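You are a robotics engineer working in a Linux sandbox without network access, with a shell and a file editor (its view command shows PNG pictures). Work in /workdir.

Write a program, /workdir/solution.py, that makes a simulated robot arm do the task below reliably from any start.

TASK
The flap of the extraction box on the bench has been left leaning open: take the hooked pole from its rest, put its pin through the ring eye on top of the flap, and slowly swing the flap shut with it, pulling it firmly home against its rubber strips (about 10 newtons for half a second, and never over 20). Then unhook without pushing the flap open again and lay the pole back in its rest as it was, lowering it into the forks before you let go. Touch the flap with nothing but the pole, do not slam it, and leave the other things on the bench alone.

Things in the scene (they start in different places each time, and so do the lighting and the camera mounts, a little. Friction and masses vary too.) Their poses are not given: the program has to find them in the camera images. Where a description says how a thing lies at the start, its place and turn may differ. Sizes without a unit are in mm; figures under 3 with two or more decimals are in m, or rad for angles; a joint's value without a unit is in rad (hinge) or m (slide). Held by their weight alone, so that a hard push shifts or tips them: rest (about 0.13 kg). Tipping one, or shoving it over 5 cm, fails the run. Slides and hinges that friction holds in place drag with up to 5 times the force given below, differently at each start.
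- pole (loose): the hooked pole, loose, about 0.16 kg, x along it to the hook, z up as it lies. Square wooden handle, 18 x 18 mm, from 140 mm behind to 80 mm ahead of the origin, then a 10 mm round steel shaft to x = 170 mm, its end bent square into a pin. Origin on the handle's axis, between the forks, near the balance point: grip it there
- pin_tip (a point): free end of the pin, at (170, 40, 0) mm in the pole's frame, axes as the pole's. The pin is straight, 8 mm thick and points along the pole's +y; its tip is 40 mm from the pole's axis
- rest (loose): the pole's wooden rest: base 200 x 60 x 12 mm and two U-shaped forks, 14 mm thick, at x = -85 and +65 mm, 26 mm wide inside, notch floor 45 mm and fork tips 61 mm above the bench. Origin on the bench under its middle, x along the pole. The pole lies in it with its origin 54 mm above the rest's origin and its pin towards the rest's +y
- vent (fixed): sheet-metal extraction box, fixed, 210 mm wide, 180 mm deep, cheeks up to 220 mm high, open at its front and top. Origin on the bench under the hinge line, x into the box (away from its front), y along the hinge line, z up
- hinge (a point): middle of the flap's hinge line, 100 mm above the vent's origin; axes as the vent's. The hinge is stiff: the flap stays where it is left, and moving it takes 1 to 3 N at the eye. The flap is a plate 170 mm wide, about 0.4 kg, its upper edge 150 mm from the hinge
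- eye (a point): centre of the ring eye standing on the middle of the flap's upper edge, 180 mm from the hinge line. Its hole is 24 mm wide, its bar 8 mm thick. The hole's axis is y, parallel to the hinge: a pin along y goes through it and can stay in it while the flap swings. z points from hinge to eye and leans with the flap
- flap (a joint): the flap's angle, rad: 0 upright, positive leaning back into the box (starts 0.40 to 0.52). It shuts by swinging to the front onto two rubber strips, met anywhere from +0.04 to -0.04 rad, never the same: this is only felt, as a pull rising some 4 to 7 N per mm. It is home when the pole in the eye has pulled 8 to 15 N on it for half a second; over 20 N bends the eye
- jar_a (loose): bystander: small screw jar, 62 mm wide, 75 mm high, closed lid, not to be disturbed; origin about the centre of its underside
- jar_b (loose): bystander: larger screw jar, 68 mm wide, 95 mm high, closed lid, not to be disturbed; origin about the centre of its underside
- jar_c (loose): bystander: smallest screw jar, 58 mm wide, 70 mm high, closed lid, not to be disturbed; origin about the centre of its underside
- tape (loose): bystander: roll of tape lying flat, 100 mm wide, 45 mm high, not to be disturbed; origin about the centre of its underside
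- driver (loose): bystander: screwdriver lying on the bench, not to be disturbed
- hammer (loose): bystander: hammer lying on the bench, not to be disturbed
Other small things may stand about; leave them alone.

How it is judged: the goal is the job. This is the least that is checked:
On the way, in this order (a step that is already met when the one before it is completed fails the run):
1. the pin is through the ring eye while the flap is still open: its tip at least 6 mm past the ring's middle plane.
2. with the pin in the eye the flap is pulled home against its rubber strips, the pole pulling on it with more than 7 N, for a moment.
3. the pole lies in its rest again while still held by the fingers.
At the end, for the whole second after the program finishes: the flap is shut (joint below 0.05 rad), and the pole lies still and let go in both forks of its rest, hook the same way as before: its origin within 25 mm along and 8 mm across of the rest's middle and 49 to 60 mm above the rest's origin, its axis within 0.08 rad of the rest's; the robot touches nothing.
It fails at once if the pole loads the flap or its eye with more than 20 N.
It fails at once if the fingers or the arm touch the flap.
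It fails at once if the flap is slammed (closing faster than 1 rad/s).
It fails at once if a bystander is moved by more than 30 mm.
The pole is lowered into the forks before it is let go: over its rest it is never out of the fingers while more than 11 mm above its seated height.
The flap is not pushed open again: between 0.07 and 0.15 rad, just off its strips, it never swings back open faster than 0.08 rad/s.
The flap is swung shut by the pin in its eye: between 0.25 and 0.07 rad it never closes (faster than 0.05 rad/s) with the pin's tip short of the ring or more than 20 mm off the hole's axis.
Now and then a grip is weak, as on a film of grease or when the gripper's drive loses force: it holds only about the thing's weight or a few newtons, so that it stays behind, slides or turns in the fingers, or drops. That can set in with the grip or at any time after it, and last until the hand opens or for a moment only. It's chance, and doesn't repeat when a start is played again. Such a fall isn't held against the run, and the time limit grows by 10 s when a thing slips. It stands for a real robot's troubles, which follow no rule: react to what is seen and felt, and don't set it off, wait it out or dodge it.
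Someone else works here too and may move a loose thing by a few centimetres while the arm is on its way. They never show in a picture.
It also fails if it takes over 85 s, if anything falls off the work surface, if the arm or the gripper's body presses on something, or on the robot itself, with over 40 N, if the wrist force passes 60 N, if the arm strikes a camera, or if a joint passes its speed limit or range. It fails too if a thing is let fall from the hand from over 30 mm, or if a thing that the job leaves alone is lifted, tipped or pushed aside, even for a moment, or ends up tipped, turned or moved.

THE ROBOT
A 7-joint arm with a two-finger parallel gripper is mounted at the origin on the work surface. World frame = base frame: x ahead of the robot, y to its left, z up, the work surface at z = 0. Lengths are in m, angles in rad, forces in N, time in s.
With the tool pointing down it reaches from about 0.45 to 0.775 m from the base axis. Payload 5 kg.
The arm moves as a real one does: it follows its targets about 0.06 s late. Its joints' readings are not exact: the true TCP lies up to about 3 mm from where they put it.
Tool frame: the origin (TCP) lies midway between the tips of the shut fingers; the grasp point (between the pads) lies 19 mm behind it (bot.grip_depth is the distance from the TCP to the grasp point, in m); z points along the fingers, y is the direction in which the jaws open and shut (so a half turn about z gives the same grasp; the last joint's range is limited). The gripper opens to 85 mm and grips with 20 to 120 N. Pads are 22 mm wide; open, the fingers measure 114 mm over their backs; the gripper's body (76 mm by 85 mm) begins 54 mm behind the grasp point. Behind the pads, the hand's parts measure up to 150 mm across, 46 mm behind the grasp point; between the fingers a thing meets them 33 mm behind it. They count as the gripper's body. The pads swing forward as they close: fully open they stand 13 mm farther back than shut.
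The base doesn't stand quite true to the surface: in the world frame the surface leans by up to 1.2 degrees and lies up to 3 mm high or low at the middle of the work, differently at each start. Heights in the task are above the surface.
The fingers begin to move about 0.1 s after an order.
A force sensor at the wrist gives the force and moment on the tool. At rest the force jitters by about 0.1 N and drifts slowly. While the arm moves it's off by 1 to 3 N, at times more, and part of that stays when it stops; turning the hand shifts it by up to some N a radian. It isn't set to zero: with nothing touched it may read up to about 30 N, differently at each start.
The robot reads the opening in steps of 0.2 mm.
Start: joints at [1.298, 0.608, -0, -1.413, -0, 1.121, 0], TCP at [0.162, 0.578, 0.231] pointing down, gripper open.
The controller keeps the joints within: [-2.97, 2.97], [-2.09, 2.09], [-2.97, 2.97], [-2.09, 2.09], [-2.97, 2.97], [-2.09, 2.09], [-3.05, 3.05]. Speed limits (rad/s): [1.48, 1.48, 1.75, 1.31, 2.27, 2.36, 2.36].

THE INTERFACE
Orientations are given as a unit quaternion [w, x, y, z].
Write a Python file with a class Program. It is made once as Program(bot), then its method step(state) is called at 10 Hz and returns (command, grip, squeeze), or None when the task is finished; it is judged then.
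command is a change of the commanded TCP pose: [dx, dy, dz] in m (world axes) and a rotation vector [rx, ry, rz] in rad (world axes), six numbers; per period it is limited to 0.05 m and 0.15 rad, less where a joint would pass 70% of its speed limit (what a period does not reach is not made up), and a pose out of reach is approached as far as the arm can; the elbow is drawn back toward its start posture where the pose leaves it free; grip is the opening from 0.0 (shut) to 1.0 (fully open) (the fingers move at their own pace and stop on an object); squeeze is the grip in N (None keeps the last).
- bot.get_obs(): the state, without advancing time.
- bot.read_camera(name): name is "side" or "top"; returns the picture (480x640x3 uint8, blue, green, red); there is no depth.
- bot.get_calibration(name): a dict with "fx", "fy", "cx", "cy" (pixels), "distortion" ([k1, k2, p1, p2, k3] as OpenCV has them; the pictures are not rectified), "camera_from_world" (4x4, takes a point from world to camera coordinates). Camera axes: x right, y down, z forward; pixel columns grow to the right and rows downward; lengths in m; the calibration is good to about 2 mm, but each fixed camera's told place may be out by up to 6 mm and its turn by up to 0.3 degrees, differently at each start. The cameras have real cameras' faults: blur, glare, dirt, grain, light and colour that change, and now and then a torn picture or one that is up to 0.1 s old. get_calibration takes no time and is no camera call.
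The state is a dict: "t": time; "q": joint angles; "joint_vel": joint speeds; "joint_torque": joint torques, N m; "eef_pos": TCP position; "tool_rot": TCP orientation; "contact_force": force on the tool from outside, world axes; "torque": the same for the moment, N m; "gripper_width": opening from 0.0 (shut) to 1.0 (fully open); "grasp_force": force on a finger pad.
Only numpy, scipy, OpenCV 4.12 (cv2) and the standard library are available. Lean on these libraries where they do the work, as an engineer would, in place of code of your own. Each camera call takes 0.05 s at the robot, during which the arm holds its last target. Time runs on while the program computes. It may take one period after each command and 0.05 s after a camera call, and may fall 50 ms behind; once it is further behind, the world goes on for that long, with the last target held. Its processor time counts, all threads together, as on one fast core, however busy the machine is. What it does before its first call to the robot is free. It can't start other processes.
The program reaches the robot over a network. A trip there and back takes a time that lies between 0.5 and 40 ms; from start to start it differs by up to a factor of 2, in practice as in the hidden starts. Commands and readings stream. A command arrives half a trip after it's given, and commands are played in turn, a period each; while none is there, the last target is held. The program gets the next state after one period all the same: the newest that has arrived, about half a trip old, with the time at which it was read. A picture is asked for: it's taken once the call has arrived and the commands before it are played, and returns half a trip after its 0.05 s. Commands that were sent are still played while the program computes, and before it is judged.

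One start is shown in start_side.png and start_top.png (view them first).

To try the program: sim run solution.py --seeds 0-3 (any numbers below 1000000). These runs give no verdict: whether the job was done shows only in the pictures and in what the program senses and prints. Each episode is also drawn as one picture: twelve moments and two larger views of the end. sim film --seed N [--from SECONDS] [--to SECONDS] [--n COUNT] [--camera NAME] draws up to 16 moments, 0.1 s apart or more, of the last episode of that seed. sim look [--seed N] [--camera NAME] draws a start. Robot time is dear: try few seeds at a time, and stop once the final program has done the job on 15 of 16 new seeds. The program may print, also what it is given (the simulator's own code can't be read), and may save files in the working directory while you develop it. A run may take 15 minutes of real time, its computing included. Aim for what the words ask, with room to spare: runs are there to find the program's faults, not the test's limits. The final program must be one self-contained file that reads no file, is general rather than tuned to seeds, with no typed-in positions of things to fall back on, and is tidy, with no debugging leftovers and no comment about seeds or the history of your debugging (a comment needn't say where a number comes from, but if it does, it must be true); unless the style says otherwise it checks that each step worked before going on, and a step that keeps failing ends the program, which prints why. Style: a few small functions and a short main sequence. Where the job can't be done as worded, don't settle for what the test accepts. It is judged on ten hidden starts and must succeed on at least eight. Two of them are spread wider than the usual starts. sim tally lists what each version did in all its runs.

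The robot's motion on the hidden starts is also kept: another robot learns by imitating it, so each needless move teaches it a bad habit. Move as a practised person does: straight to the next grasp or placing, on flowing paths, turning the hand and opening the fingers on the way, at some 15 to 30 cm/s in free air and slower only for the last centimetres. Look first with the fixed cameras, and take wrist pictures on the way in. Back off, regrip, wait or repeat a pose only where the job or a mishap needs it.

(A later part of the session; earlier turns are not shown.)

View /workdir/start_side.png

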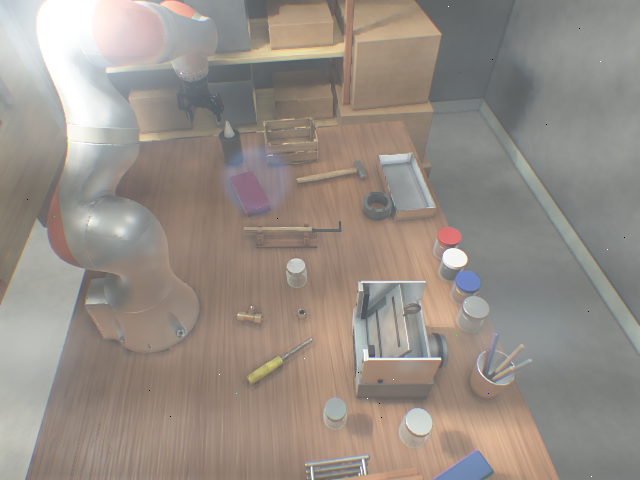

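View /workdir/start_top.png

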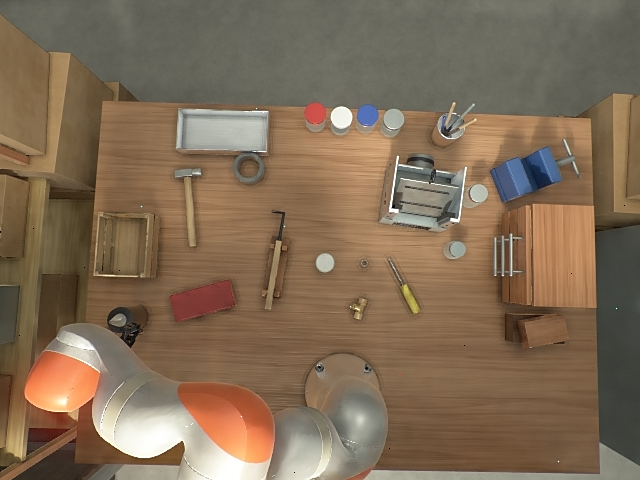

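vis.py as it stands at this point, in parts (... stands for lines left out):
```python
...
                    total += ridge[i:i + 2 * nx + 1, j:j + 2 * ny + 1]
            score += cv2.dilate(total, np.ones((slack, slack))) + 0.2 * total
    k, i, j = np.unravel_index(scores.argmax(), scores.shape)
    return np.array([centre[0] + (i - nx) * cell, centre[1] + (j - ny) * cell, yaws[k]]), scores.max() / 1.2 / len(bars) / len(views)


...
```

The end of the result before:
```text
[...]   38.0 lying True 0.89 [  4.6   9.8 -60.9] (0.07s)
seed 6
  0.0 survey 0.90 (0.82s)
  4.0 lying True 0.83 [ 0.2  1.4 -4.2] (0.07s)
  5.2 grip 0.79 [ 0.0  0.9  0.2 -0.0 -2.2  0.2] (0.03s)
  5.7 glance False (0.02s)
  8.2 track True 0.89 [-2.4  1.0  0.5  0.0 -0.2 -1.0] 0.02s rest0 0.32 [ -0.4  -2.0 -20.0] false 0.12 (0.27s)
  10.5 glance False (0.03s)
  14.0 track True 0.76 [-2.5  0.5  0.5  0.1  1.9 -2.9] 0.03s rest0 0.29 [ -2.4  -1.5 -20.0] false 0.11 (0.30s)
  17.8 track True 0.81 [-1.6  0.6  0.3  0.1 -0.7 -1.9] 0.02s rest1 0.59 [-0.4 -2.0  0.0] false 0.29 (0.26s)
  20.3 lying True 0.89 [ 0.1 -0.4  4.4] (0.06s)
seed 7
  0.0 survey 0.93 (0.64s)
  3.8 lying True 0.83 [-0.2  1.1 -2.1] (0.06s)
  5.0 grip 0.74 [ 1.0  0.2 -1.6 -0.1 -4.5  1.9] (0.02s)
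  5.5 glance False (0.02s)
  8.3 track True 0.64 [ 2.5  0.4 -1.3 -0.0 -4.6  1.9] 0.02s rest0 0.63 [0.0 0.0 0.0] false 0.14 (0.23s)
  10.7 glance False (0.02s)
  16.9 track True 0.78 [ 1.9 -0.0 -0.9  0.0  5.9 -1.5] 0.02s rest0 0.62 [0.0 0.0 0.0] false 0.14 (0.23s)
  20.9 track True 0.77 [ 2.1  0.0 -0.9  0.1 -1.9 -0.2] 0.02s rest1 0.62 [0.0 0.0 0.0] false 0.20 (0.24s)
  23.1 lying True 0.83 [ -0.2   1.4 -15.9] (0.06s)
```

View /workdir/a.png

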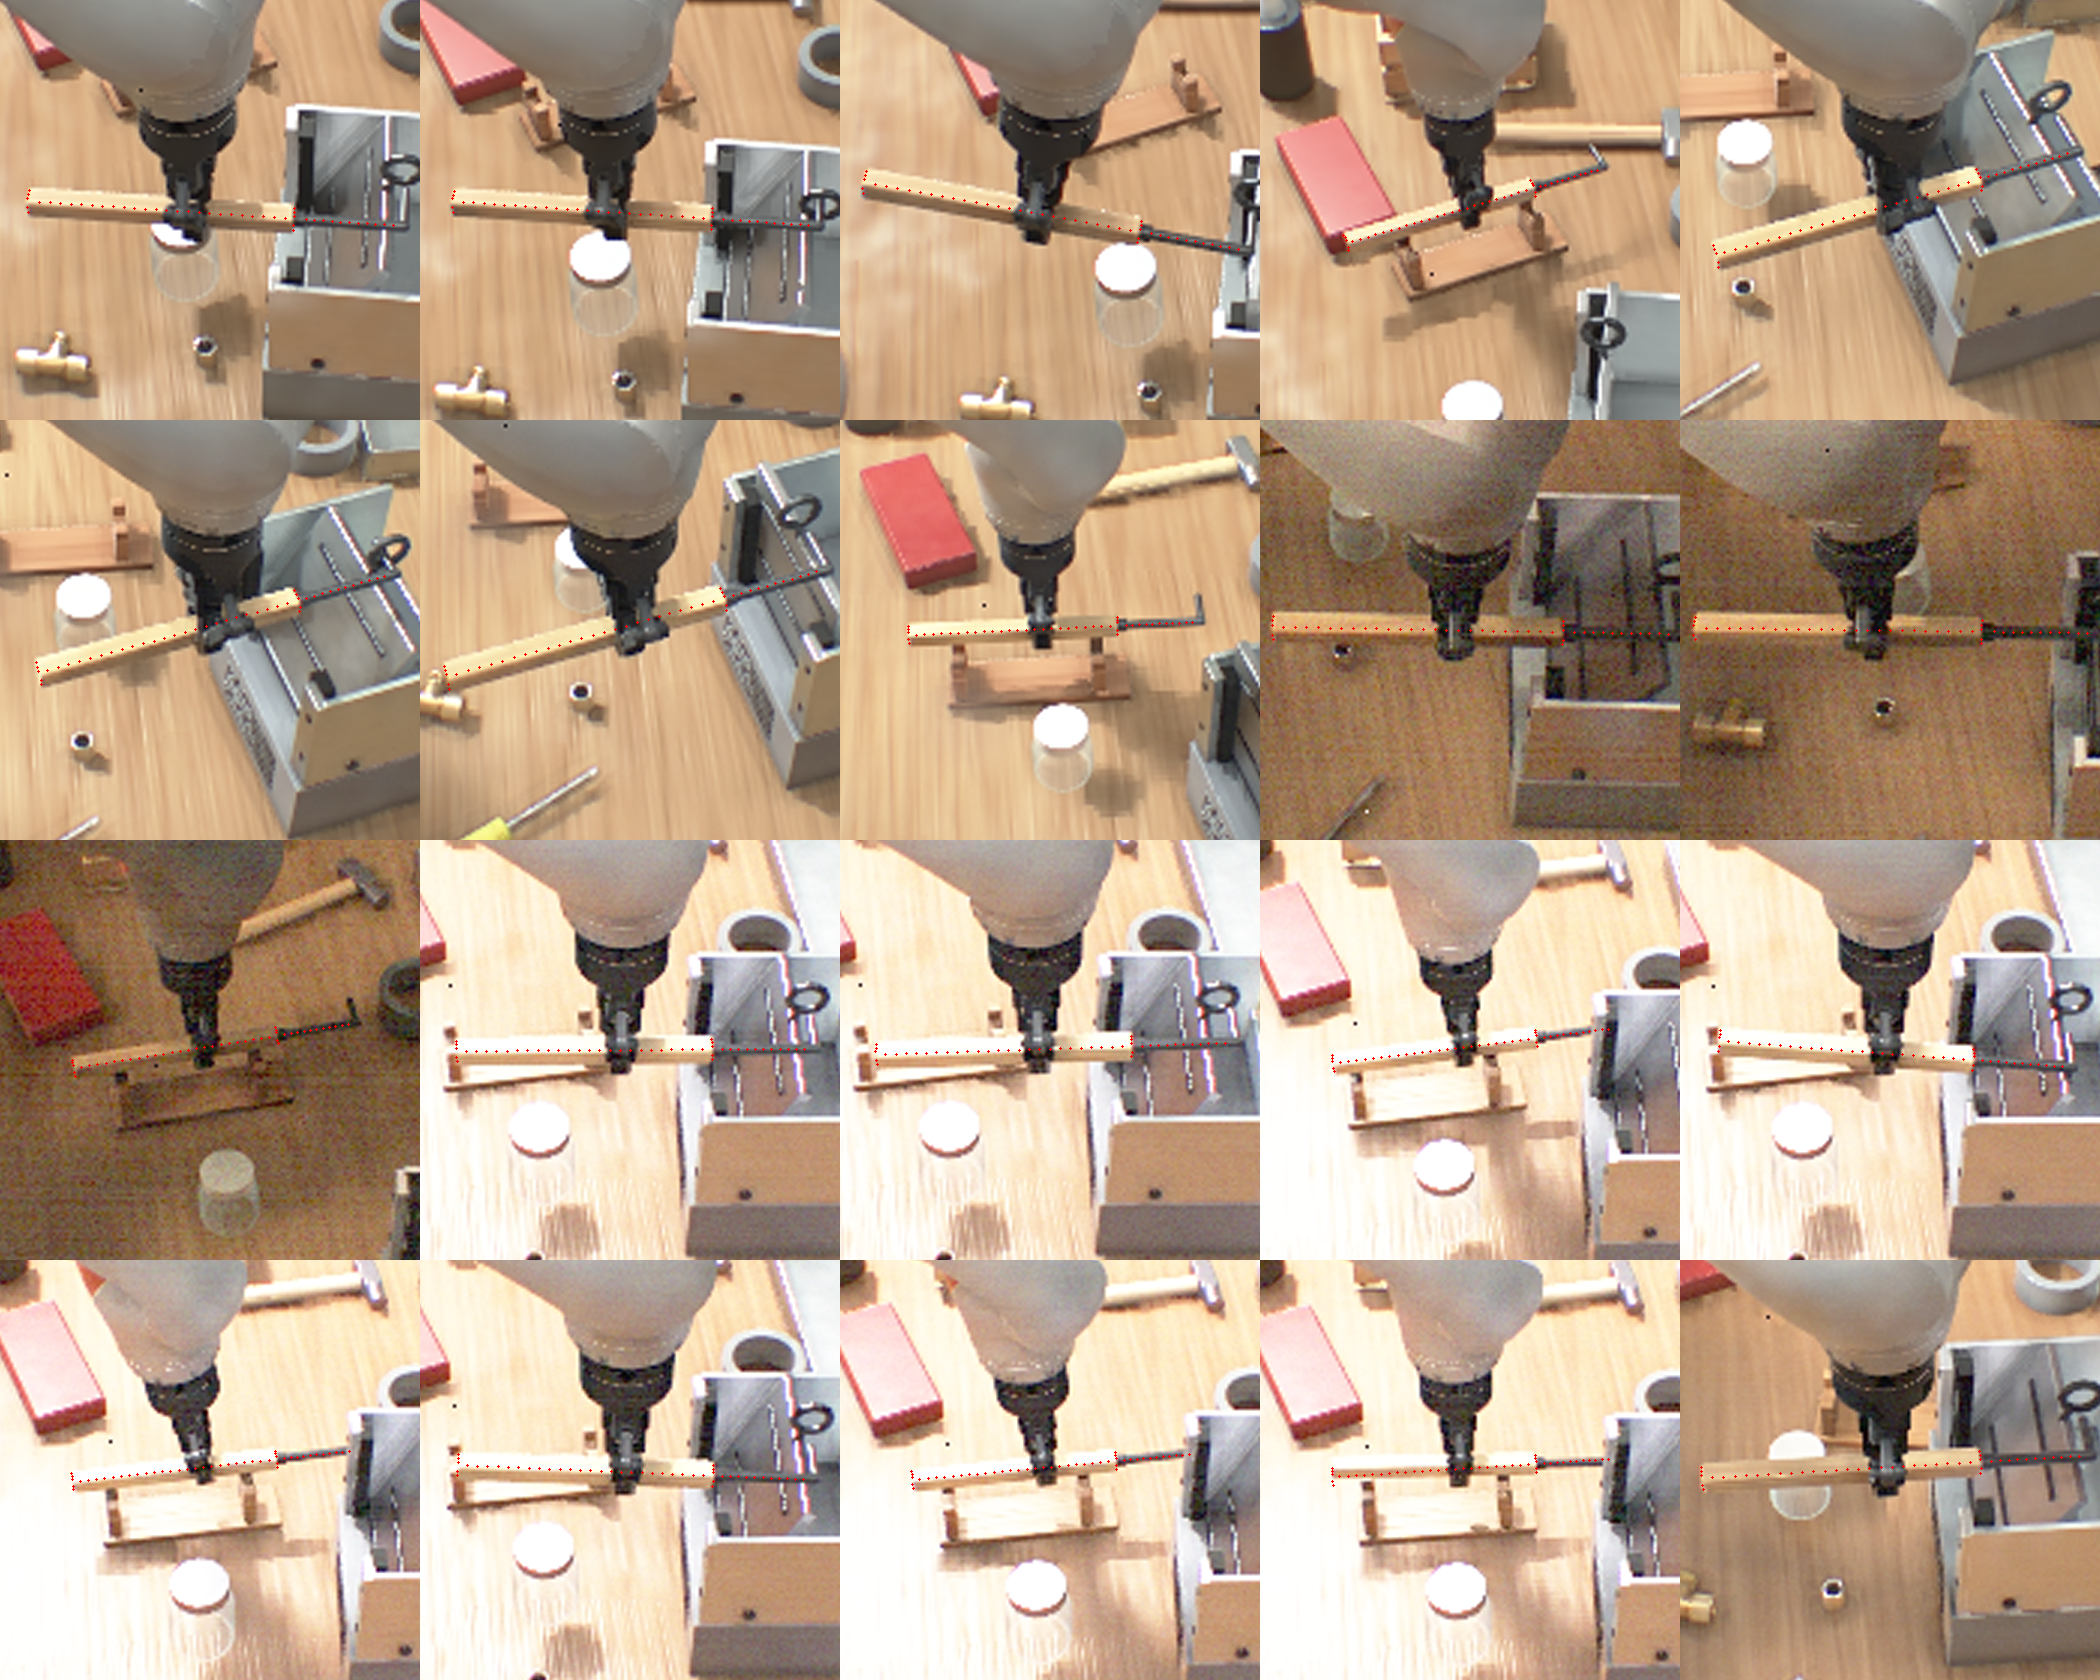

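```bash
cd /workdir; python3 - <<'E'
from ed import Ed
e=Ed()
e.rep('import cv2\n','import copy\n\nimport cv2\n')
e.rep('OPEN, FIRM, GENTLE = 0.55, 80.0, 25.0','OPEN, SQUEEZE = 0.55, 80.0')
e.rep('''has moved in the fingers."""''','''has moved so far in the fingers that it must be gripped anew."""''')
e.rep('''LYING = slice(22, 27)       # the loose pole: x, y, yaw, height, pitch
HELD = slice(27, 33) ''','''LYING = slice(22, 28)       # the loose pole: x, y, yaw, height, pitch, roll
HELD = slice(28, 34) ''')
e.rep('''    return on_bench(x, x[LYING][:3], x[LYING][3]) @ pose(turn=(0, x[LYING][4], 0))''','''    height, pitch, roll = x[LYING][3:]
    return on_bench(x, x[LYING][:3], height) @ pose(turn=(0, pitch, 0)) @ pose(turn=(roll, 0, 0))''')
e.cut('    def find(self, view','class Scene','''    def find(self, view, x, reach=0.06, turns=np.arange(-0.3, 0.31, 0.03)):
        """Where the rest's seat is now, or None if the picture does not show it clearly."""
        look = (self.look * self.mask).astype(np.float32)
        match = np.array([cv2.matchTemplate(self.plan(view, x, x[REST] + (0, 0, turn), reach)[0], look, cv2.TM_CCORR)
                          for turn in turns]) / (look ** 2).sum()
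        best = np.array(np.unravel_index(match.argmax(), match.shape))
        crest = np.argwhere(match > 0.8 * match.max())
        print("   rest %s %.2f spread" % (view.name, match.max()), np.abs(crest - best).max(0))  #DBG
        if match.max() < 0.28 or np.abs(crest - best)[:, 2].max() > 4:
            return None
        k, i, j = np.average(crest, 0, match[tuple(crest.T)] - 0.8 * match.max())
        turn = np.interp(k, np.arange(len(turns)), turns)
        shift = apply(pose(turn=(0, 0, x[REST][2] + turn)), (i * self.CELL - reach, j * self.CELL - reach, 0))
        print("     moved", np.round([*shift[:2], turn], 4))  #DBG
        return x[REST] + (shift[0], shift[1], turn)


''')
e.rep('''        self.random = np.random.default_rng(0)
''','''        self.share = 0.0        # of the last fitted model's lines that were found
''')
e.rep('''        mean, cov = np.zeros(root.shape[1]), np.eye(root.shape[1])
''','''        mean, cov, random = np.zeros(root.shape[1]), np.eye(root.shape[1]), np.random.default_rng(0)
''')
e.rep('self.random.multi','random.multi')
e.cut('    def fit(self','        change = start','''    def fitted(self, views, model, restart=None):
        """A copy robustly updated from a model's lines, after starting one part (block, value, spread) anew."""
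        new = copy.deepcopy(self)
        if restart:
            new.reset(*restart)
        new.update(views, model)
        return new

    def update(self, views, model):
        contrast, J = self.probe(views, model, self.x)
        if len(J) < 10:
            self.share = 0.0
            return
''')
e.rep('weight / noise ** 2','weight / self.NOISE ** 2')
e.rep('''pixels across a line
''','''pixels across a line
    NOISE = 0.8                                 # pixels
''')
e.cut('        self.share = weight.mean()  #DBG','# -------------------------------------------------------------------------------------- moving','''        self.x, self.P, self.share = self.x + change, (P + P.T) / 2, weight.mean()
        print("   fit %s %.2f n=%d" % (model.__name__, weight.mean(), len(J)))  #DBG


''')
e.cut('class Arm:',None,'''class Arm:
    """The robot's latest readings, what it has been told, and its basic moves."""

    def __init__(self, bot):
        self.bot = bot
        self.calibration = {name: bot.get_calibration(name) for name in CAMERA}
        self.sense(bot.get_obs())
        self.home = self.target = self.tool
        self.zero = self.force          # the reading with nothing touched
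        self.opening = 1.0
        self.steady_grip = None         # the pad force while the pole last sat still; None with an empty hand

    def sense(self, state):
        self.joints, self.force = state["q"], np.array(state["contact_force"])
        self.tool = pose(state["eef_pos"], Rotation.from_quat(state["tool_rot"], scalar_first=True).as_rotvec())
        self.width, self.pad_force = 0.085 * state["gripper_width"], state["grasp_force"]
        self.t = state["t"]  #DBG

    def order(self, target):
        change = np.r_[target[:3, 3] - self.target[:3, 3], turn_of(target @ np.linalg.inv(self.target))]
        self.target = target
        return change, self.opening, SQUEEZE

    def load(self):
        return np.linalg.norm(self.force - self.zero)

    def grip_changed(self):
        """The pad force shifts when the pole moves between the pads or the drive weakens."""
        return abs(self.pad_force - self.steady_grip) > 2.5

    def look(self, names=CAMERA):
        q1, q2 = self.joints[:2]
        elbow = SHOULDER + 0.42 * np.array([np.sin(q2) * np.cos(q1), np.sin(q2) * np.sin(q1), np.cos(q2)])
        hand = [[*apply(self.tool, (0, 0, -back)), radius]
                for back, radius in ((0.015, 0.02), (0.05, 0.035), (0.10, 0.05), (0.16, 0.055), (0.23, 0.07))]
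        forearm = [[*centre, 0.085] for centre in np.linspace(apply(self.tool, WRIST), elbow, 7)]
        balls = np.array(hand + forearm)
        return [View(name, self.calibration[name], self.bot.read_camera(name), balls) for name in names]

    def step(self, target):
        yield target
        if self.steady_grip is not None and self.width < 0.008:
            raise Dropped

    def follow(self, poses, limit=15.0, interrupt=None):
        """Play the poses. Stops and returns False if the load grows past `limit` or `interrupt()` is true."""
        limit = max(limit, self.load() + 3.0)
        for target, ahead in zip(poses, poses[1:] + poses[-1:]):
            yield from self.step(target)
            if self.load() > limit:
                yield from self.step(self.tool)
                return False
            if interrupt and interrupt():
                yield from self.step(pose((ahead - target)[:3, 3] / 2) @ target)
                return False
        return True

    def move(self, *legs):
        if not (yield from self.follow(trajectory(self.target, legs))):
            raise Failed("the hand or the pole ran into something")

    def settle(self):
        """Let the arm arrive, and take over where it stands if it falls short of its target."""
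        for _ in range(5):
            if np.linalg.norm(self.tool[:3, 3] - self.target[:3, 3]) < 0.001:
                return
            yield from self.step(self.target)
        self.target = self.tool

    def fingers(self, opening):
        """Open or close the fingers, and wait until they are nearly open, press firmly or have stopped."""
        self.opening, self.steady_grip = opening, None
        for waited in range(12):
            width = self.width
            yield self.target
            done = self.width > 0.085 * opening - 0.01 if opening else self.pad_force > 0.9 * SQUEEZE
            if done or (waited > 2 and abs(self.width - width) < 0.0005):
                return


# ------------------------------------------------------------------------------------- the job

class Job:
    def __init__(self, arm):
        self.arm, self.scene = arm, Scene()
        self.shut = self.hooked = self.weak = False
        self.angle = self.lean = 0.0        # the pin's place on the eye's arc, and the pole's pitch there
        self.patches = {}

    def run(self):
        self.survey()
        for _ in range(4):
            try:
                yield from self.pick_up()
                if not self.shut:
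                    yield from self.shut_flap()
                yield from self.lay_down()
                if self.shut and (yield from self.leave()):
                    return
            except Dropped:
                print("the pole fell out of the fingers")
                yield from self.find_dropped_pole()
        raise Failed("the pole kept slipping or would not lie in its rest")

    # .................................................................................. looking

    def accept(self, *scenes, need=0.5):
        """Take the best of these fits, if it found at least the share `need` of its lines."""
        best = max(scenes, key=lambda scene: scene.share)
        if best.share >= need:
            self.scene = best
        return best.share >= need

    def survey(self):
        """Find the box and the pole, and note how the rest looks, before the arm gets in the way."""
        bars = np.vstack([RIM_BARS, placed(pose((0, 0, HINGE_Z), (0, 0.46, 0)), SLOT_BARS)])
        self.scene.reset(FLAP, 0.46, [0.04])
        for _ in range(3):
            views = self.arm.look()
            place = search_bench(views, self.scene.x, bars, (0.60, 0), (0.20, 0.40), np.arange(-0.7, 0.71, 0.05))
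            if (self.accept(self.scene.fitted(views, vent_model, (VENT, place, [0.006, 0.006, 0.03])), need=0.55)
                    and self.find_pole(views, (0.50, 0.15, 0, SEAT_Z), (0.20, 0.35), 0.7)):
                self.scene.derive(REST, lambda x: x[LYING][:3], [0.0002] * 3)
                self.patches = {view.name: RestPatch(view, self.scene.x) for view in views}
                return
        raise Failed("the box or the pole was not found in the pictures")

    def find_pole(self, views, near, reach=(0.08, 0.08), turn=0.4):
        """Find the loose pole around `near` (x, y, yaw, height): lying true, or else propped up or rolled over."""
        scene, height = self.scene, near[3]
        bars = placed(pose((0, 0, height)), POLE_FROM_ABOVE)
        place = search_bench(views, scene.x, bars, near, reach, near[2] + np.arange(-turn, turn + 0.01, 0.04))

        def fit(rise, pitch, roll, slack):
            start = LYING, [*place, height + rise, pitch, roll], [0.006, 0.006, 0.03, slack, 8 * slack, 0.002]
            return scene.fitted(views, lying_model, start)

        fits = [fit(0, 0, 0, 0.0003)]
        if fits[0].share < 0.7 or height < 0.04:
            others = [fit(0.008, pitch, 0, 0.005) for pitch in (-0.1, 0.1)]
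            others += [fit(0, 0, roll, 0.0003) for roll in (np.pi / 2, np.pi) if height < 0.04]
            fits += [other for other in others if other.share > fits[0].share + 0.06]
        return self.accept(*fits)

    def find_rest(self, view):
        place = self.patches[view.name].find(view, self.scene.x)
        if place is not None:
            self.scene.x[REST] = place

    def held_model(self, x):
        return placed(self.arm.tool @ held_pose(x), HELD_BARS)

    def track_pole(self, views):
        """Measure the pole in the fingers, wherever it may have slipped to."""
        arm, scene = self.arm, self.scene
        scene.loosen(HELD, [0.0015, 0.0007, 0.0007, 0.003, 0.008, 0.003])
        fits = [scene.fitted(views, self.held_model)]
        if fits[0].share < 0.65 or arm.grip_changed():
            held, score = search_hand(views[-1], scene.x, arm.tool, np.arange(-0.06, 0.125, 0.008),
                                      np.arange(-0.024, 0.019, 0.006), np.arange(-0.6, 1.4, 0.04))
            start = HELD, held[score.argmax()], [0.008, 0.001, 0.004, 0.015, 0.03, 0.005]
            slipped = scene.fitted(views, self.held_model, start)
            fits += [slipped] if slipped.share > fits[0].share + 0.03 else []
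        arm.steady_grip = arm.pad_force
        found = self.accept(*fits, need=0.45)
        print("   t %.1f held" % arm.t, self.scene.x[HELD].round(4), "pad %.0f" % arm.pad_force)  #DBG
        return found

    def measure_pole(self):
        """Stand still and measure the pole in the fingers. Returns the pictures."""
        for _ in range(4):
            yield from self.arm.settle()
            views = self.arm.look()
            if self.track_pole(views):
                self.weak = self.weak or self.arm.pad_force < SQUEEZE / 2
                return views
            yield from self.arm.step(self.arm.target)
        raise Failed("the pole cannot be seen in the fingers")

    def check_grip(self):
        """Measure the pole, and go on with it only if it has slipped no more than a little."""
        views = yield from self.measure_pole()
        slide, _, _, _, pitch, _ = self.scene.x[HELD] - self.as_gripped
        if self.weak or abs(slide) > 0.025 or abs(pitch) > 0.3:
            raise Slipped
        return views

    def looks_slipped(self):
        """A glance from the side without stopping: has the pole clearly slid or turned in the fingers?"""
        x = self.scene.x
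        slide, _, sink, _, pitch, _ = x[HELD]
        held, score = search_hand(self.arm.look(["side"])[0], x, self.arm.tool, slide + np.arange(-0.016, 0.07, 0.008),
                                  sink + np.arange(-0.012, 0.013, 0.004), pitch + np.arange(-0.2, 0.9, 0.05))
        same = (np.abs(held[:, 0] - slide) < 0.012) & (np.abs(held[:, 4] - pitch) < 0.11)
        print("   glance %.2f %.2f" % (score[same].max(), score[~same].max()), held[score.argmax()].round(3))  #DBG
        return score[~same].max() > score[same].max() + 0.04

    def find_dropped_pole(self):
        """Look for the pole in its rest; failing that, clear the cameras' view and search the bench."""
        arm = self.arm
        arm.opening, arm.steady_grip, self.hooked = OPEN, None, False
        yield from arm.settle()
        if self.find_pole(arm.look(), (*self.scene.x[REST], SEAT_Z), (0.03, 0.02), 0.12) and self.scene.share > 0.65:
            return
        yield from arm.move((at_height(arm.target, max(arm.target[2, 3], 0.33)), FAST), (at_height(arm.home, 0.33), FAST))
        views = arm.look()
        self.find_rest(views[0])
        if not self.find_pole(views, (0.50, 0.05, 0, 0.009), (0.28, 0.45), np.pi):
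            raise Failed("the fallen pole was not found on the bench")
        if abs(self.scene.x[LYING][5]) > 0.5:
            raise Failed("the fallen pole has rolled over, and the hand cannot turn it back")

    # ....................................................................... taking up the pole

    def grasp_pose(self):
        x = self.scene.x
        pole = raised(lying_pose(x), max(0.025 - x[LYING][3], 0))      # the fingertips stay off the bench

        def tool_at(lean):
            return pole @ pose(turn=(0, lean, 0)) @ np.linalg.inv(POLE_IN_TOOL)

        return tool_at(reachable_lean(tool_at))

    def pick_up(self):
        arm = self.arm
        arm.opening, self.weak = OPEN, False
        for _ in range(3):
            grasp = self.grasp_pose()
            if np.linalg.norm((grasp - arm.target)[:2, 3]) > 0.06:
                yield from arm.move((raised(grasp, max(0.13, arm.target[2, 3] - 0.12)), FAST), (raised(grasp, 0.045), FAST))
            before = self.scene.x[LYING].copy()
            if not self.find_pole(arm.look(), before):
                continue
            moved = (self.scene.x[LYING] - before)[:3]
            print("   pole moved", moved.round(4))  #DBG
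            if np.linalg.norm(moved[:2]) > 0.008 and np.linalg.norm(before[:2] - self.scene.x[REST][:2]) < 0.003:
                self.scene.x[REST] += moved     # someone has moved the rest with the pole in it
            if (yield from self.grip()):
                return
            yield from arm.fingers(OPEN)
            yield from arm.move((raised(self.grasp_pose(), 0.045), 0.15))
        raise Failed("the pole could not be gripped")

    def grip(self):
        """Lower the open fingers around the handle and close them. True if they hold it."""
        arm, grasp = self.arm, self.grasp_pose()
        legs = [(grasp, 0.1)]
        if self.scene.x[LYING][3] < 0.04:
            legs = [(raised(grasp, 0.008), 0.1), (grasp, 0.008)]
        if np.linalg.norm((grasp - arm.target)[:2, 3]) > 0.006 and arm.target[2, 3] > grasp[2, 3] + 0.03:
            legs.insert(0, (raised(grasp, 0.045), 0.15))
        arm.zero = arm.force
        yield from arm.follow(trajectory(arm.target, legs), 6.0)
        if arm.target[2, 3] > grasp[2, 3] + 0.008:
            return False
        yield from arm.fingers(0.0)
        if not 0.013 < arm.width < 0.021:
            return False
        self.note_grip()
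        return True

    def note_grip(self):
        """The fingers centre and square the pole; along it and in height it stays as it lay."""
        arm = self.arm

        def as_it_lay(x):
            T = np.linalg.inv(arm.tool @ POLE_IN_TOOL) @ lying_pose(x)
            return np.r_[T[:3, 3], turn_of(T)] * (1, 0, 1, 0, 1, 0)

        self.scene.derive(HELD, as_it_lay, [0.001, 0.0015, 0.0003, 0.015, 0.002, 0.005])
        self.accept(self.scene.fitted(arm.look(), self.held_model), need=0.6)
        self.as_gripped, arm.steady_grip = self.scene.x[HELD].copy(), arm.pad_force

    # ........................................................................ shutting the flap

    def pin_at(self, angle, depth, lean):
        """Tool pose with the pin on the eye's arc at `angle`, its tip `depth` past the ring's middle plane."""
        x = self.scene.x
        tip = flap_pose(x, angle) @ pose((0, depth, EYE_R), (0, lean - angle, 0))
        return tip @ pose(-PIN_TIP) @ np.linalg.inv(held_pose(x))

    def lean_for(self, angle):
        return reachable_lean(lambda lean: self.pin_at(angle, 0, lean))

    def shut_flap(self):
        """Hook, swing, pull home and unhook. If the pole slips, back out so that it can be gripped anew."""
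        try:
            yield from self.carry_to_eye()
            yield from self.hook()
            yield from self.swing()
        except Slipped:
            print("the pole slipped in the fingers")
            self.weak = True
        if self.hooked:
            yield from self.unhook()

    def carry_to_eye(self):
        """Lift the pole out, carry it over the ring and lower the pin beside it."""
        arm, clear = self.arm, self.arm.target[2, 3] + 0.02
        glanced = False

        def slipping():
            nonlocal glanced
            if not glanced and arm.tool[2, 3] > clear:
                glanced = True
                return self.looks_slipped()
            return arm.grip_changed()

        if arm.pad_force < SQUEEZE / 2:
            raise Slipped
        for _ in range(4):
            angle = self.scene.x[FLAP][0]
            start, beside = arm.target, self.pin_at(angle, PIN_OUT, self.lean_for(angle))
            over = raised(beside, 0.06)
            legs = [(at_height(start, clear + 0.025), 0.09), (at_height(start, over[2, 3]), FAST), (over, FAST), (beside, 0.12)]
            if np.linalg.norm((beside - start)[:2, 3]) < 0.02:
                legs = legs[-1:]
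            elif glanced:
                legs = legs[1:]
            if (yield from arm.follow(trajectory(start, legs), 12.0, slipping)):
                return
            yield from self.check_grip()
        raise Slipped

    def hook(self):
        """Measure pin and ring together, then slide the pin through."""
        arm = self.arm
        for _ in range(4):
            views = yield from self.check_grip()
            self.accept(self.scene.fitted(views, vent_model), need=0.45)
            self.angle, arm.zero = self.scene.x[FLAP][0], arm.force
            self.lean = self.lean_for(self.angle)
            beside, near, through = (self.pin_at(self.angle, depth, self.lean) for depth in (PIN_OUT, -0.009, PIN_IN))
            print("   correction", (beside - arm.target)[:3, 3].round(4), self.angle.round(3))  #DBG
            if np.abs(beside - arm.target)[:3, 3].max() > 0.008:
                yield from arm.move((beside, 0.08))
            self.hooked = yield from arm.follow(trajectory(arm.target, [(near, 0.05), (through, 0.04)]), 4.5)
            if self.hooked:
                return
            yield from arm.move((beside, 0.05))
            self.scene.loosen(FLAP, [0.02])
            self.scene.loosen(HELD, [0.002, 0.002, 0.002, 0.01, 0.01, 0.005])
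        raise Failed("the pin would not go through the eye")

    def pull(self):
        """The pole's pull on the eye (N) in the flap's closing direction."""
        if self.arm.load() > 17.5:
            raise Failed("the flap will not move without overloading its eye")
        return (self.arm.force - self.arm.zero) @ flap_pose(self.scene.x, self.angle + PIN_PLAY / EYE_R)[:3, 0]

    def measured_angle(self):
        """The pin's place on the eye's arc, from where the pole was last seen in the fingers."""
        x = self.scene.x
        ahead, _, up = apply(np.linalg.inv(flap_pose(x, 0)) @ self.arm.target @ held_pose(x), PIN_TIP)
        return np.arctan2(ahead, up)

    def swing(self):
        """Swing the flap shut and pull it home, taking up a small slip once."""
        pulls = []
        for retry in (True, False):
            if (yield from self.draw(pulls)) and (yield from self.pull_home(np.median(pulls[-10:]) if pulls else 0)):
                self.shut = True
                return
            yield from self.check_grip()
            if retry:
                self.angle = self.measured_angle()
                yield from self.arm.move((self.pin_at(self.angle, PIN_IN, self.lean), 0.02))
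        raise Slipped

    def draw(self, pulls):
        """Draw the eye along its arc to just short of the strips, noting the pulls. False if the pole slips."""
        arm, end = self.arm, STRIPS + (0.005 - PIN_PLAY) / EYE_R
        speed, final_lean = 0.0, self.lean_for(-0.1)
        if self.angle <= end:
            return True
        while self.angle > end:
            speed = min(speed + 0.006, 0.022, 0.003 + 0.3 * (self.angle - end))
            self.lean += (final_lean - self.lean) * speed / max(self.angle - end, 0.1)
            self.angle -= speed
            yield from arm.step(self.pin_at(self.angle, PIN_IN, self.lean))
            pulls.append(self.pull())
            if arm.grip_changed() or (len(pulls) == 10 and self.looks_slipped()):
                return False
        return not self.looks_slipped()

    def pull_home(self, drag):
        """Creep on until the strips push back, and hold the pull there. False if they never do."""
        arm, goal, held = self.arm, max(10.5, drag + 2.5), 0
        print("   drag %.1f" % drag)  #DBG
        while held < 6:
            pull = self.pull()
            on_strips = pull > drag + 1.2
            held = held + 1 if on_strips and abs(pull - goal) < 1.3 else 0
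            self.angle -= ((goal - pull) * 0.00005 if on_strips else max((goal - drag) * 0.00009, 0.0003)) / EYE_R
            if self.angle < -STRIPS - (PIN_PLAY + 0.007) / EYE_R or arm.pad_force < SQUEEZE / 2:
                return False
            if held == 3:
                self.find_rest(arm.look(["top"])[0])
            yield from arm.step(self.pin_at(self.angle, PIN_IN, self.lean))
        print("   home at %.3f pull %.1f t %.1f" % (self.angle + PIN_PLAY / EYE_R, pull, arm.t))  #DBG
        return True

    def unhook(self):
        """Ease the pin back to the middle of the hole and draw it out sideways."""
        arm, angle = self.arm, self.measured_angle() + PIN_PLAY / EYE_R
        self.scene.reset(FLAP, angle, [0.03])
        axes = flap_pose(self.scene.x, angle)[:3, :3]
        slack = pose(axes @ (0.007, 0, 0)) @ arm.target
        out = pose(axes @ (0, PIN_OUT - PIN_IN - 0.004, 0)) @ slack
        yield from arm.move((slack, 0.03), (out, 0.08))
        self.hooked = False

    # ..................................................................... laying the pole back

    def seat_pose(self):
        """Tool pose that lays the pole in its seat, and the droop that is left for the forks to level out."""
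        x = self.scene.x
        held, seat = held_pose(x), on_bench(x, x[REST], SEAT_Z)
        along = np.clip(np.linalg.inv(held)[0, 3], -0.045, 0.03)       # the fingers must come between the forks
        grip = pose((along, 0, 0))
        level = held @ pose((np.linalg.inv(held @ pose())[0, 3], 0, 0))
        return seat, grip, level
''')
e.cut('    def seat_pose',None,'''    def seat_pose(self):
        """Tool pose that lays the pole in its seat, and the droop that is left for the forks to level out."""
        x = self.scene.x
        held, pitch = held_pose(x), x[HELD][4]
        gripped_at = apply(np.linalg.inv(held), POLE_IN_TOOL[:3, 3])[0]
        between_forks = np.clip(gripped_at, -0.05, 0.03)
        forced = pitch - np.clip(pitch, -0.3, 0.3) if abs(pitch) < 0.45 else pitch

        def tool_at(droop):
            pivot = on_bench(x, x[REST], SEAT_Z) @ pose((between_forks, 0, 0), (0, forced + droop, 0))
            return pivot @ pose((-gripped_at, 0, 0)) @ np.linalg.inv(held)

        droop = reachable_lean(tool_at)
        return tool_at(droop), forced + droop

    def hang(self, tool):
        """How far the hook is, or with a weak grip may come to be, below the tool."""
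        below = tool[2, 3] - apply(tool @ held_pose(self.scene.x), PIN_TIP)[2]
        return max(below, 0.14) if self.weak else below

    def carry_to_rest(self):
        """Lift the hook clear of the ring, carry the pole back and hold it above the forks."""
        arm = self.arm
        for _ in range(5):
            start, (seat, droop) = arm.target, self.seat_pose()
            hover = raised(seat, max(0.03 + 0.085 * abs(np.tan(min(droop, 0.8))), self.hang(seat) - 0.01))
            if np.linalg.norm((seat - start)[:2, 3]) > 0.08:
                legs = [(at_height(start, max(start[2, 3], 0.345 + self.hang(start))), 0.2),
                        (at_height(seat, 0.33 + self.hang(seat)), FAST), (hover, FAST)]
            else:
                legs = [(at_height(start, max(start[2, 3], seat[2, 3] + 0.03)), 0.1), (hover, 0.15)]
            arrived = yield from arm.follow(trajectory(start, legs), 12.0, None if self.weak else arm.grip_changed)
            views = yield from self.measure_pole()
            if arrived:
                self.find_rest(views[1])
                return
        raise Failed("the pole could not be carried back to its rest")

    def lower(self, aside):
        """Lower the pole into the forks until they carry it. False if it meets something on the way."""
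        arm, (seat, droop) = self.arm, self.seat_pose()
        axes = on_bench(self.scene.x, self.scene.x[REST])[:3, :3]

        def above(height, ahead=0.0):
            return pose(axes @ (ahead, aside, height)) @ seat

        level = abs(droop) < 0.03
        last = 0.002 if level else 0.004
        legs = [(above(0.020), 0.08), (above(0.010), 0.035), (above(last), 0.04)]
        if np.linalg.norm((above(0) - arm.target)[:2, 3]) > 0.003:
            legs.insert(0, (above(max(arm.target[2, 3] - seat[2, 3] - 0.004, 0.024)), 0.1))
        if droop > 0.45:    # set the hook on the bench and let the pole turn about it
            ahead, height = PIN_TIP[0] * (1 - np.cos(droop)), PIN_TIP[0] * np.sin(droop) - 0.049
            legs = [(above(height + 0.02, ahead), 0.1), (above(height, ahead), 0.04), (above(0.025, 0.012), 0.04), (above(last), 0.03)]
        arm.zero = arm.force
        if not (yield from arm.follow(trajectory(arm.target, legs), 4.0 if level else 30.0)):
            return arm.target[2, 3] < seat[2, 3] + 0.006
        return not (yield from arm.follow([above(z) for z in np.arange(last - 0.0004, -0.007, -0.0004)], 3.0))

    def lay_down(self):
        arm = self.arm
        if self.weak and np.linalg.norm((self.grasp_pose() - arm.target)[:3, 3]) < 0.004:
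            yield from arm.fingers(OPEN)        # it was never lifted
            return
        for aside in (0, 0.004, -0.004, 0.008, -0.008):
            yield from self.carry_to_rest()
            if (yield from self.lower(aside)):
                print("   seated at %.4f load %.1f" % ((arm.target - self.seat_pose()[0])[2, 3], arm.load()))  #DBG
                yield from arm.fingers(OPEN)
                self.scene.x[LYING] = *self.scene.x[REST], SEAT_Z, 0, 0
                return
        raise Failed("the pole would not go into its forks")

    def leave(self):
        """Take the hand away. True if the pole is then seen to lie in its seat and the flap to be shut."""
        yield from self.arm.move((raised(self.arm.target, 0.06), 0.2))
        views = self.arm.look()
        if self.accept(self.scene.fitted(views, vent_model), need=0.6):
            self.shut = self.scene.x[FLAP][0] < 0.1
        if not any(self.find_pole(views or self.arm.look(), self.scene.x[LYING]) for views in (views, None, None)):
            raise Failed("the pole cannot be seen in its rest")
        x = self.scene.x
        along, across, up = apply(np.linalg.inv(on_bench(x, x[REST], SEAT_Z)), lying_pose(x)[:3, 3])
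        print("   end", np.round([along, across, up, x[LYING][2] - x[REST][2], x[FLAP][0]], 4))  #DBG
        return self.shut and abs(along) < 0.012 and abs(across) < 0.008 and up < 0.005 and abs(x[LYING][2] - x[REST][2]) < 0.07


class Program:
    def __init__(self, bot):
        self.arm = Arm(bot)
        self.steps = Job(self.arm).run()

    def step(self, state):
        self.arm.sense(state)
        try:
            return self.arm.order(next(self.steps))
        except StopIteration:
            return None
        except Failed as reason:
            print("stopped:", reason)
            return None
''')
e.rep('level lines, and its score (0..1).','level lines.')
e.rep('''    place = np.array([centre[0] + (i - nx) * cell, centre[1] + (j - ny) * cell, yaws[k]])
    return place, scores.max() / len(bars) / len(views)''','''    return np.array([centre[0] + (i - nx) * cell, centre[1] + (j - ny) * cell, yaws[k]])''')
e.save()
E
./go.sh solution.py 8-11 --film
```

```text
seed 8: ran (22.37 s, 0.5 s of it while the program computed)
  peaks (forces smoothed over 0.04 s; joint_speed as a share of its limit): {'wrist_N': 22.61, 'joint_speed': 0.35}
  printed:
    LOG /workdir/logs/9620fb.pkl
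       fit vent_model 0.94 n=180
       fit lying_model 0.95 n=72
       fit lying_model 0.85 n=34
       pole moved [-0.0006  0.0003  0.    ]
       fit held_model 0.95 n=21
       glance 0.51 0.51 [-0.016 -0.001  0.004 -0.    -0.    -0.   ]
       fit held_model 0.81 n=43
       t 8.2 held [-0.0015 -0.0013  0.0001 -0.     -0.0014 -0.0015] pad 78
       fit vent_model 0.91 n=161
       correction [ 0.0012  0.0004 -0.0002] 0.418
       glance 0.53 0.50 [ 0.007 -0.001 -0.     0.     0.049  0.   ]
       glance 0.53 0.40 [-0.009 -0.001  0.    -0.    -0.001 -0.   ]
       drag 6.3
       rest top 0.62 spread [1 1 1]
         moved [-0.0002 -0.0016  0.0032]
       home at 0.023 pull 10.6 t 14.6
       fit held_model 0.89 n=23
       t 18.4 held [-0.0005 -0.0015  0.0001 -0.0001  0.0003 -0.0026] pad 78
       rest side 0.70 spread [2 1 2]
         moved [0.0004 0.0005 0.011 ]
       seated at 0.0001 load 17.6
       fit vent_model 0.91 n=180
       fit lying_model 0.92 n=34
       end [ 0.0003 -0.0001  0.      0.003   0.035 ]
seed 9: ran (22.35 s, 0.35 s of it while the program computed)
  peaks (forces smoothed over 0.04 s; joint_speed as a share of its limit): {'wrist_N': 14.96, 'joint_speed': 0.4}
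  printed:
    LOG /workdir/logs/0fdd82.pkl
       fit vent_model 0.88 n=180
       fit lying_model 0.83 n=102
       fit lying_model 0.79 n=72
       pole moved [-0.      0.0011 -0.0058]
       fit held_model 0.78 n=49
       glance 0.93 0.84 [0.008 0.002 0.004 0.    0.002 0.   ]
       fit held_model 0.84 n=45
       t 8.0 held [-0.0002  0.0014 -0.0003 -0.      0.0059 -0.0032] pad 78
       fit vent_model 0.86 n=160
       correction [0.0001 0.0005 0.0006] 0.409
       glance 0.64 0.59 [ 0.008  0.001 -0.001  0.     0.057  0.   ]
       glance 0.66 0.51 [ 0.008  0.001 -0.     0.     0.007  0.   ]
       drag 6.0
       rest top 0.25 spread [1 1 1]
       home at 0.016 pull 10.4 t 14.5
       fit held_model 0.88 n=50
       t 18.5 held [-0.      0.0014 -0.0004 -0.0001  0.0057 -0.0044] pad 78
       rest side 0.77 spread [1 1 1]
         moved [ 0.0011  0.0018 -0.011 ]
       seated at 0.0003 load 13.9
       fit vent_model 0.84 n=181
       fit lying_model 0.89 n=72
       end [ 0.0004  0.0001 -0.     -0.0026  0.0276]
seed 10: ran (24.45 s, 0.54 s of it while the program computed)
  peaks (forces smoothed over 0.04 s; joint_speed as a share of its limit): {'wrist_N': 13.59, 'joint_speed': 0.36}
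  printed:
    LOG /workdir/logs/489762.pkl
       fit vent_model 0.82 n=181
       fit lying_model 0.79 n=102
       fit lying_model 0.82 n=68
       pole moved [ 0.0009 -0.0003  0.0021]
       fit held_model 0.88 n=45
       glance 0.80 0.69 [0.008 0.001 0.004 0.    0.001 0.   ]
       fit held_model 0.77 n=41
       t 8.6 held [-0.0011  0.0015  0.0005 -0.      0.0001 -0.0004] pad 78
       fit vent_model 0.80 n=161
       correction [ 0.0007 -0.0001 -0.0004] 0.455
       glance 0.53 0.53 [0.015 0.001 0.    0.    0.001 0.   ]
       glance 0.54 0.52 [-0.001  0.001  0.     0.     0.001  0.   ]
       drag 6.5
       rest top 0.72 spread [1 1 1]
         moved [-0.0002  0.002  -0.0051]
       home at 0.005 pull 10.4 t 16.2
       fit held_model 0.92 n=45
       t 20.6 held [-0.0008  0.0012  0.0002 -0.      0.0048 -0.0011] pad 78
       rest side 0.93 spread [1 1 1]
         moved [-0.0003 -0.0013 -0.0096]
       seated at 0.0003 load 11.8
       fit vent_model 0.83 n=180
       fit lying_model 0.83 n=68
       end [ 0.001   0.0005  0.     -0.0062  0.0174]
seed 11: ran (24.92 s, 0.55 s of it while the program computed)
  peaks (forces smoothed over 0.04 s; joint_speed as a share of its limit): {'wrist_N': 25.12, 'joint_speed': 0.4}
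  printed:
    LOG /workdir/logs/3cce37.pkl
       fit vent_model 0.88 n=181
       fit lying_model 0.89 n=102
       fit lying_model 0.89 n=66
       pole moved [-0.0003  0.0008 -0.0054]
       fit held_model 0.90 n=44
       glance 0.75 0.67 [-0.     0.     0.     0.     0.002  0.   ]
       fit held_model 0.80 n=45
       t 8.3 held [ 0.0005  0.0004  0.0003 -0.0001  0.0051 -0.0031] pad 78
       fit vent_model 0.87 n=169
       correction [-0.0007  0.      0.0001] 0.515
       glance 0.63 0.49 [-0.007  0.    -0.008  0.     0.054  0.   ]
       glance 0.80 0.77 [ 0.001  0.    -0.     0.     0.004  0.   ]
       drag 5.8
       rest top 0.42 spread [1 1 1]
         moved [-0.0003  0.0002  0.0003]
       home at -0.025 pull 10.3 t 16.9
       fit held_model 0.93 n=44
       t 20.9 held [-0.0005  0.0002 -0.0004 -0.0001  0.004  -0.0043] pad 78
       rest side 0.68 spread [1 1 1]
         moved [ 0.0004 -0.0004  0.0046]
       seated at -0.0000 load 20.1
       fit vent_model 0.70 n=182
       fit lying_model 0.94 n=66
       end [ 0.0006  0.0002  0.     -0.0017 -0.0222]
seed 8 drawn, picture: /workdir/pics/film_30_8.png
seed 9 drawn, picture: /workdir/pics/film_30_9.png
seed 10 drawn, picture: /workdir/pics/film_30_10.png
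seed 11 drawn, picture: /workdir/pics/film_30_11.png
4 run
```

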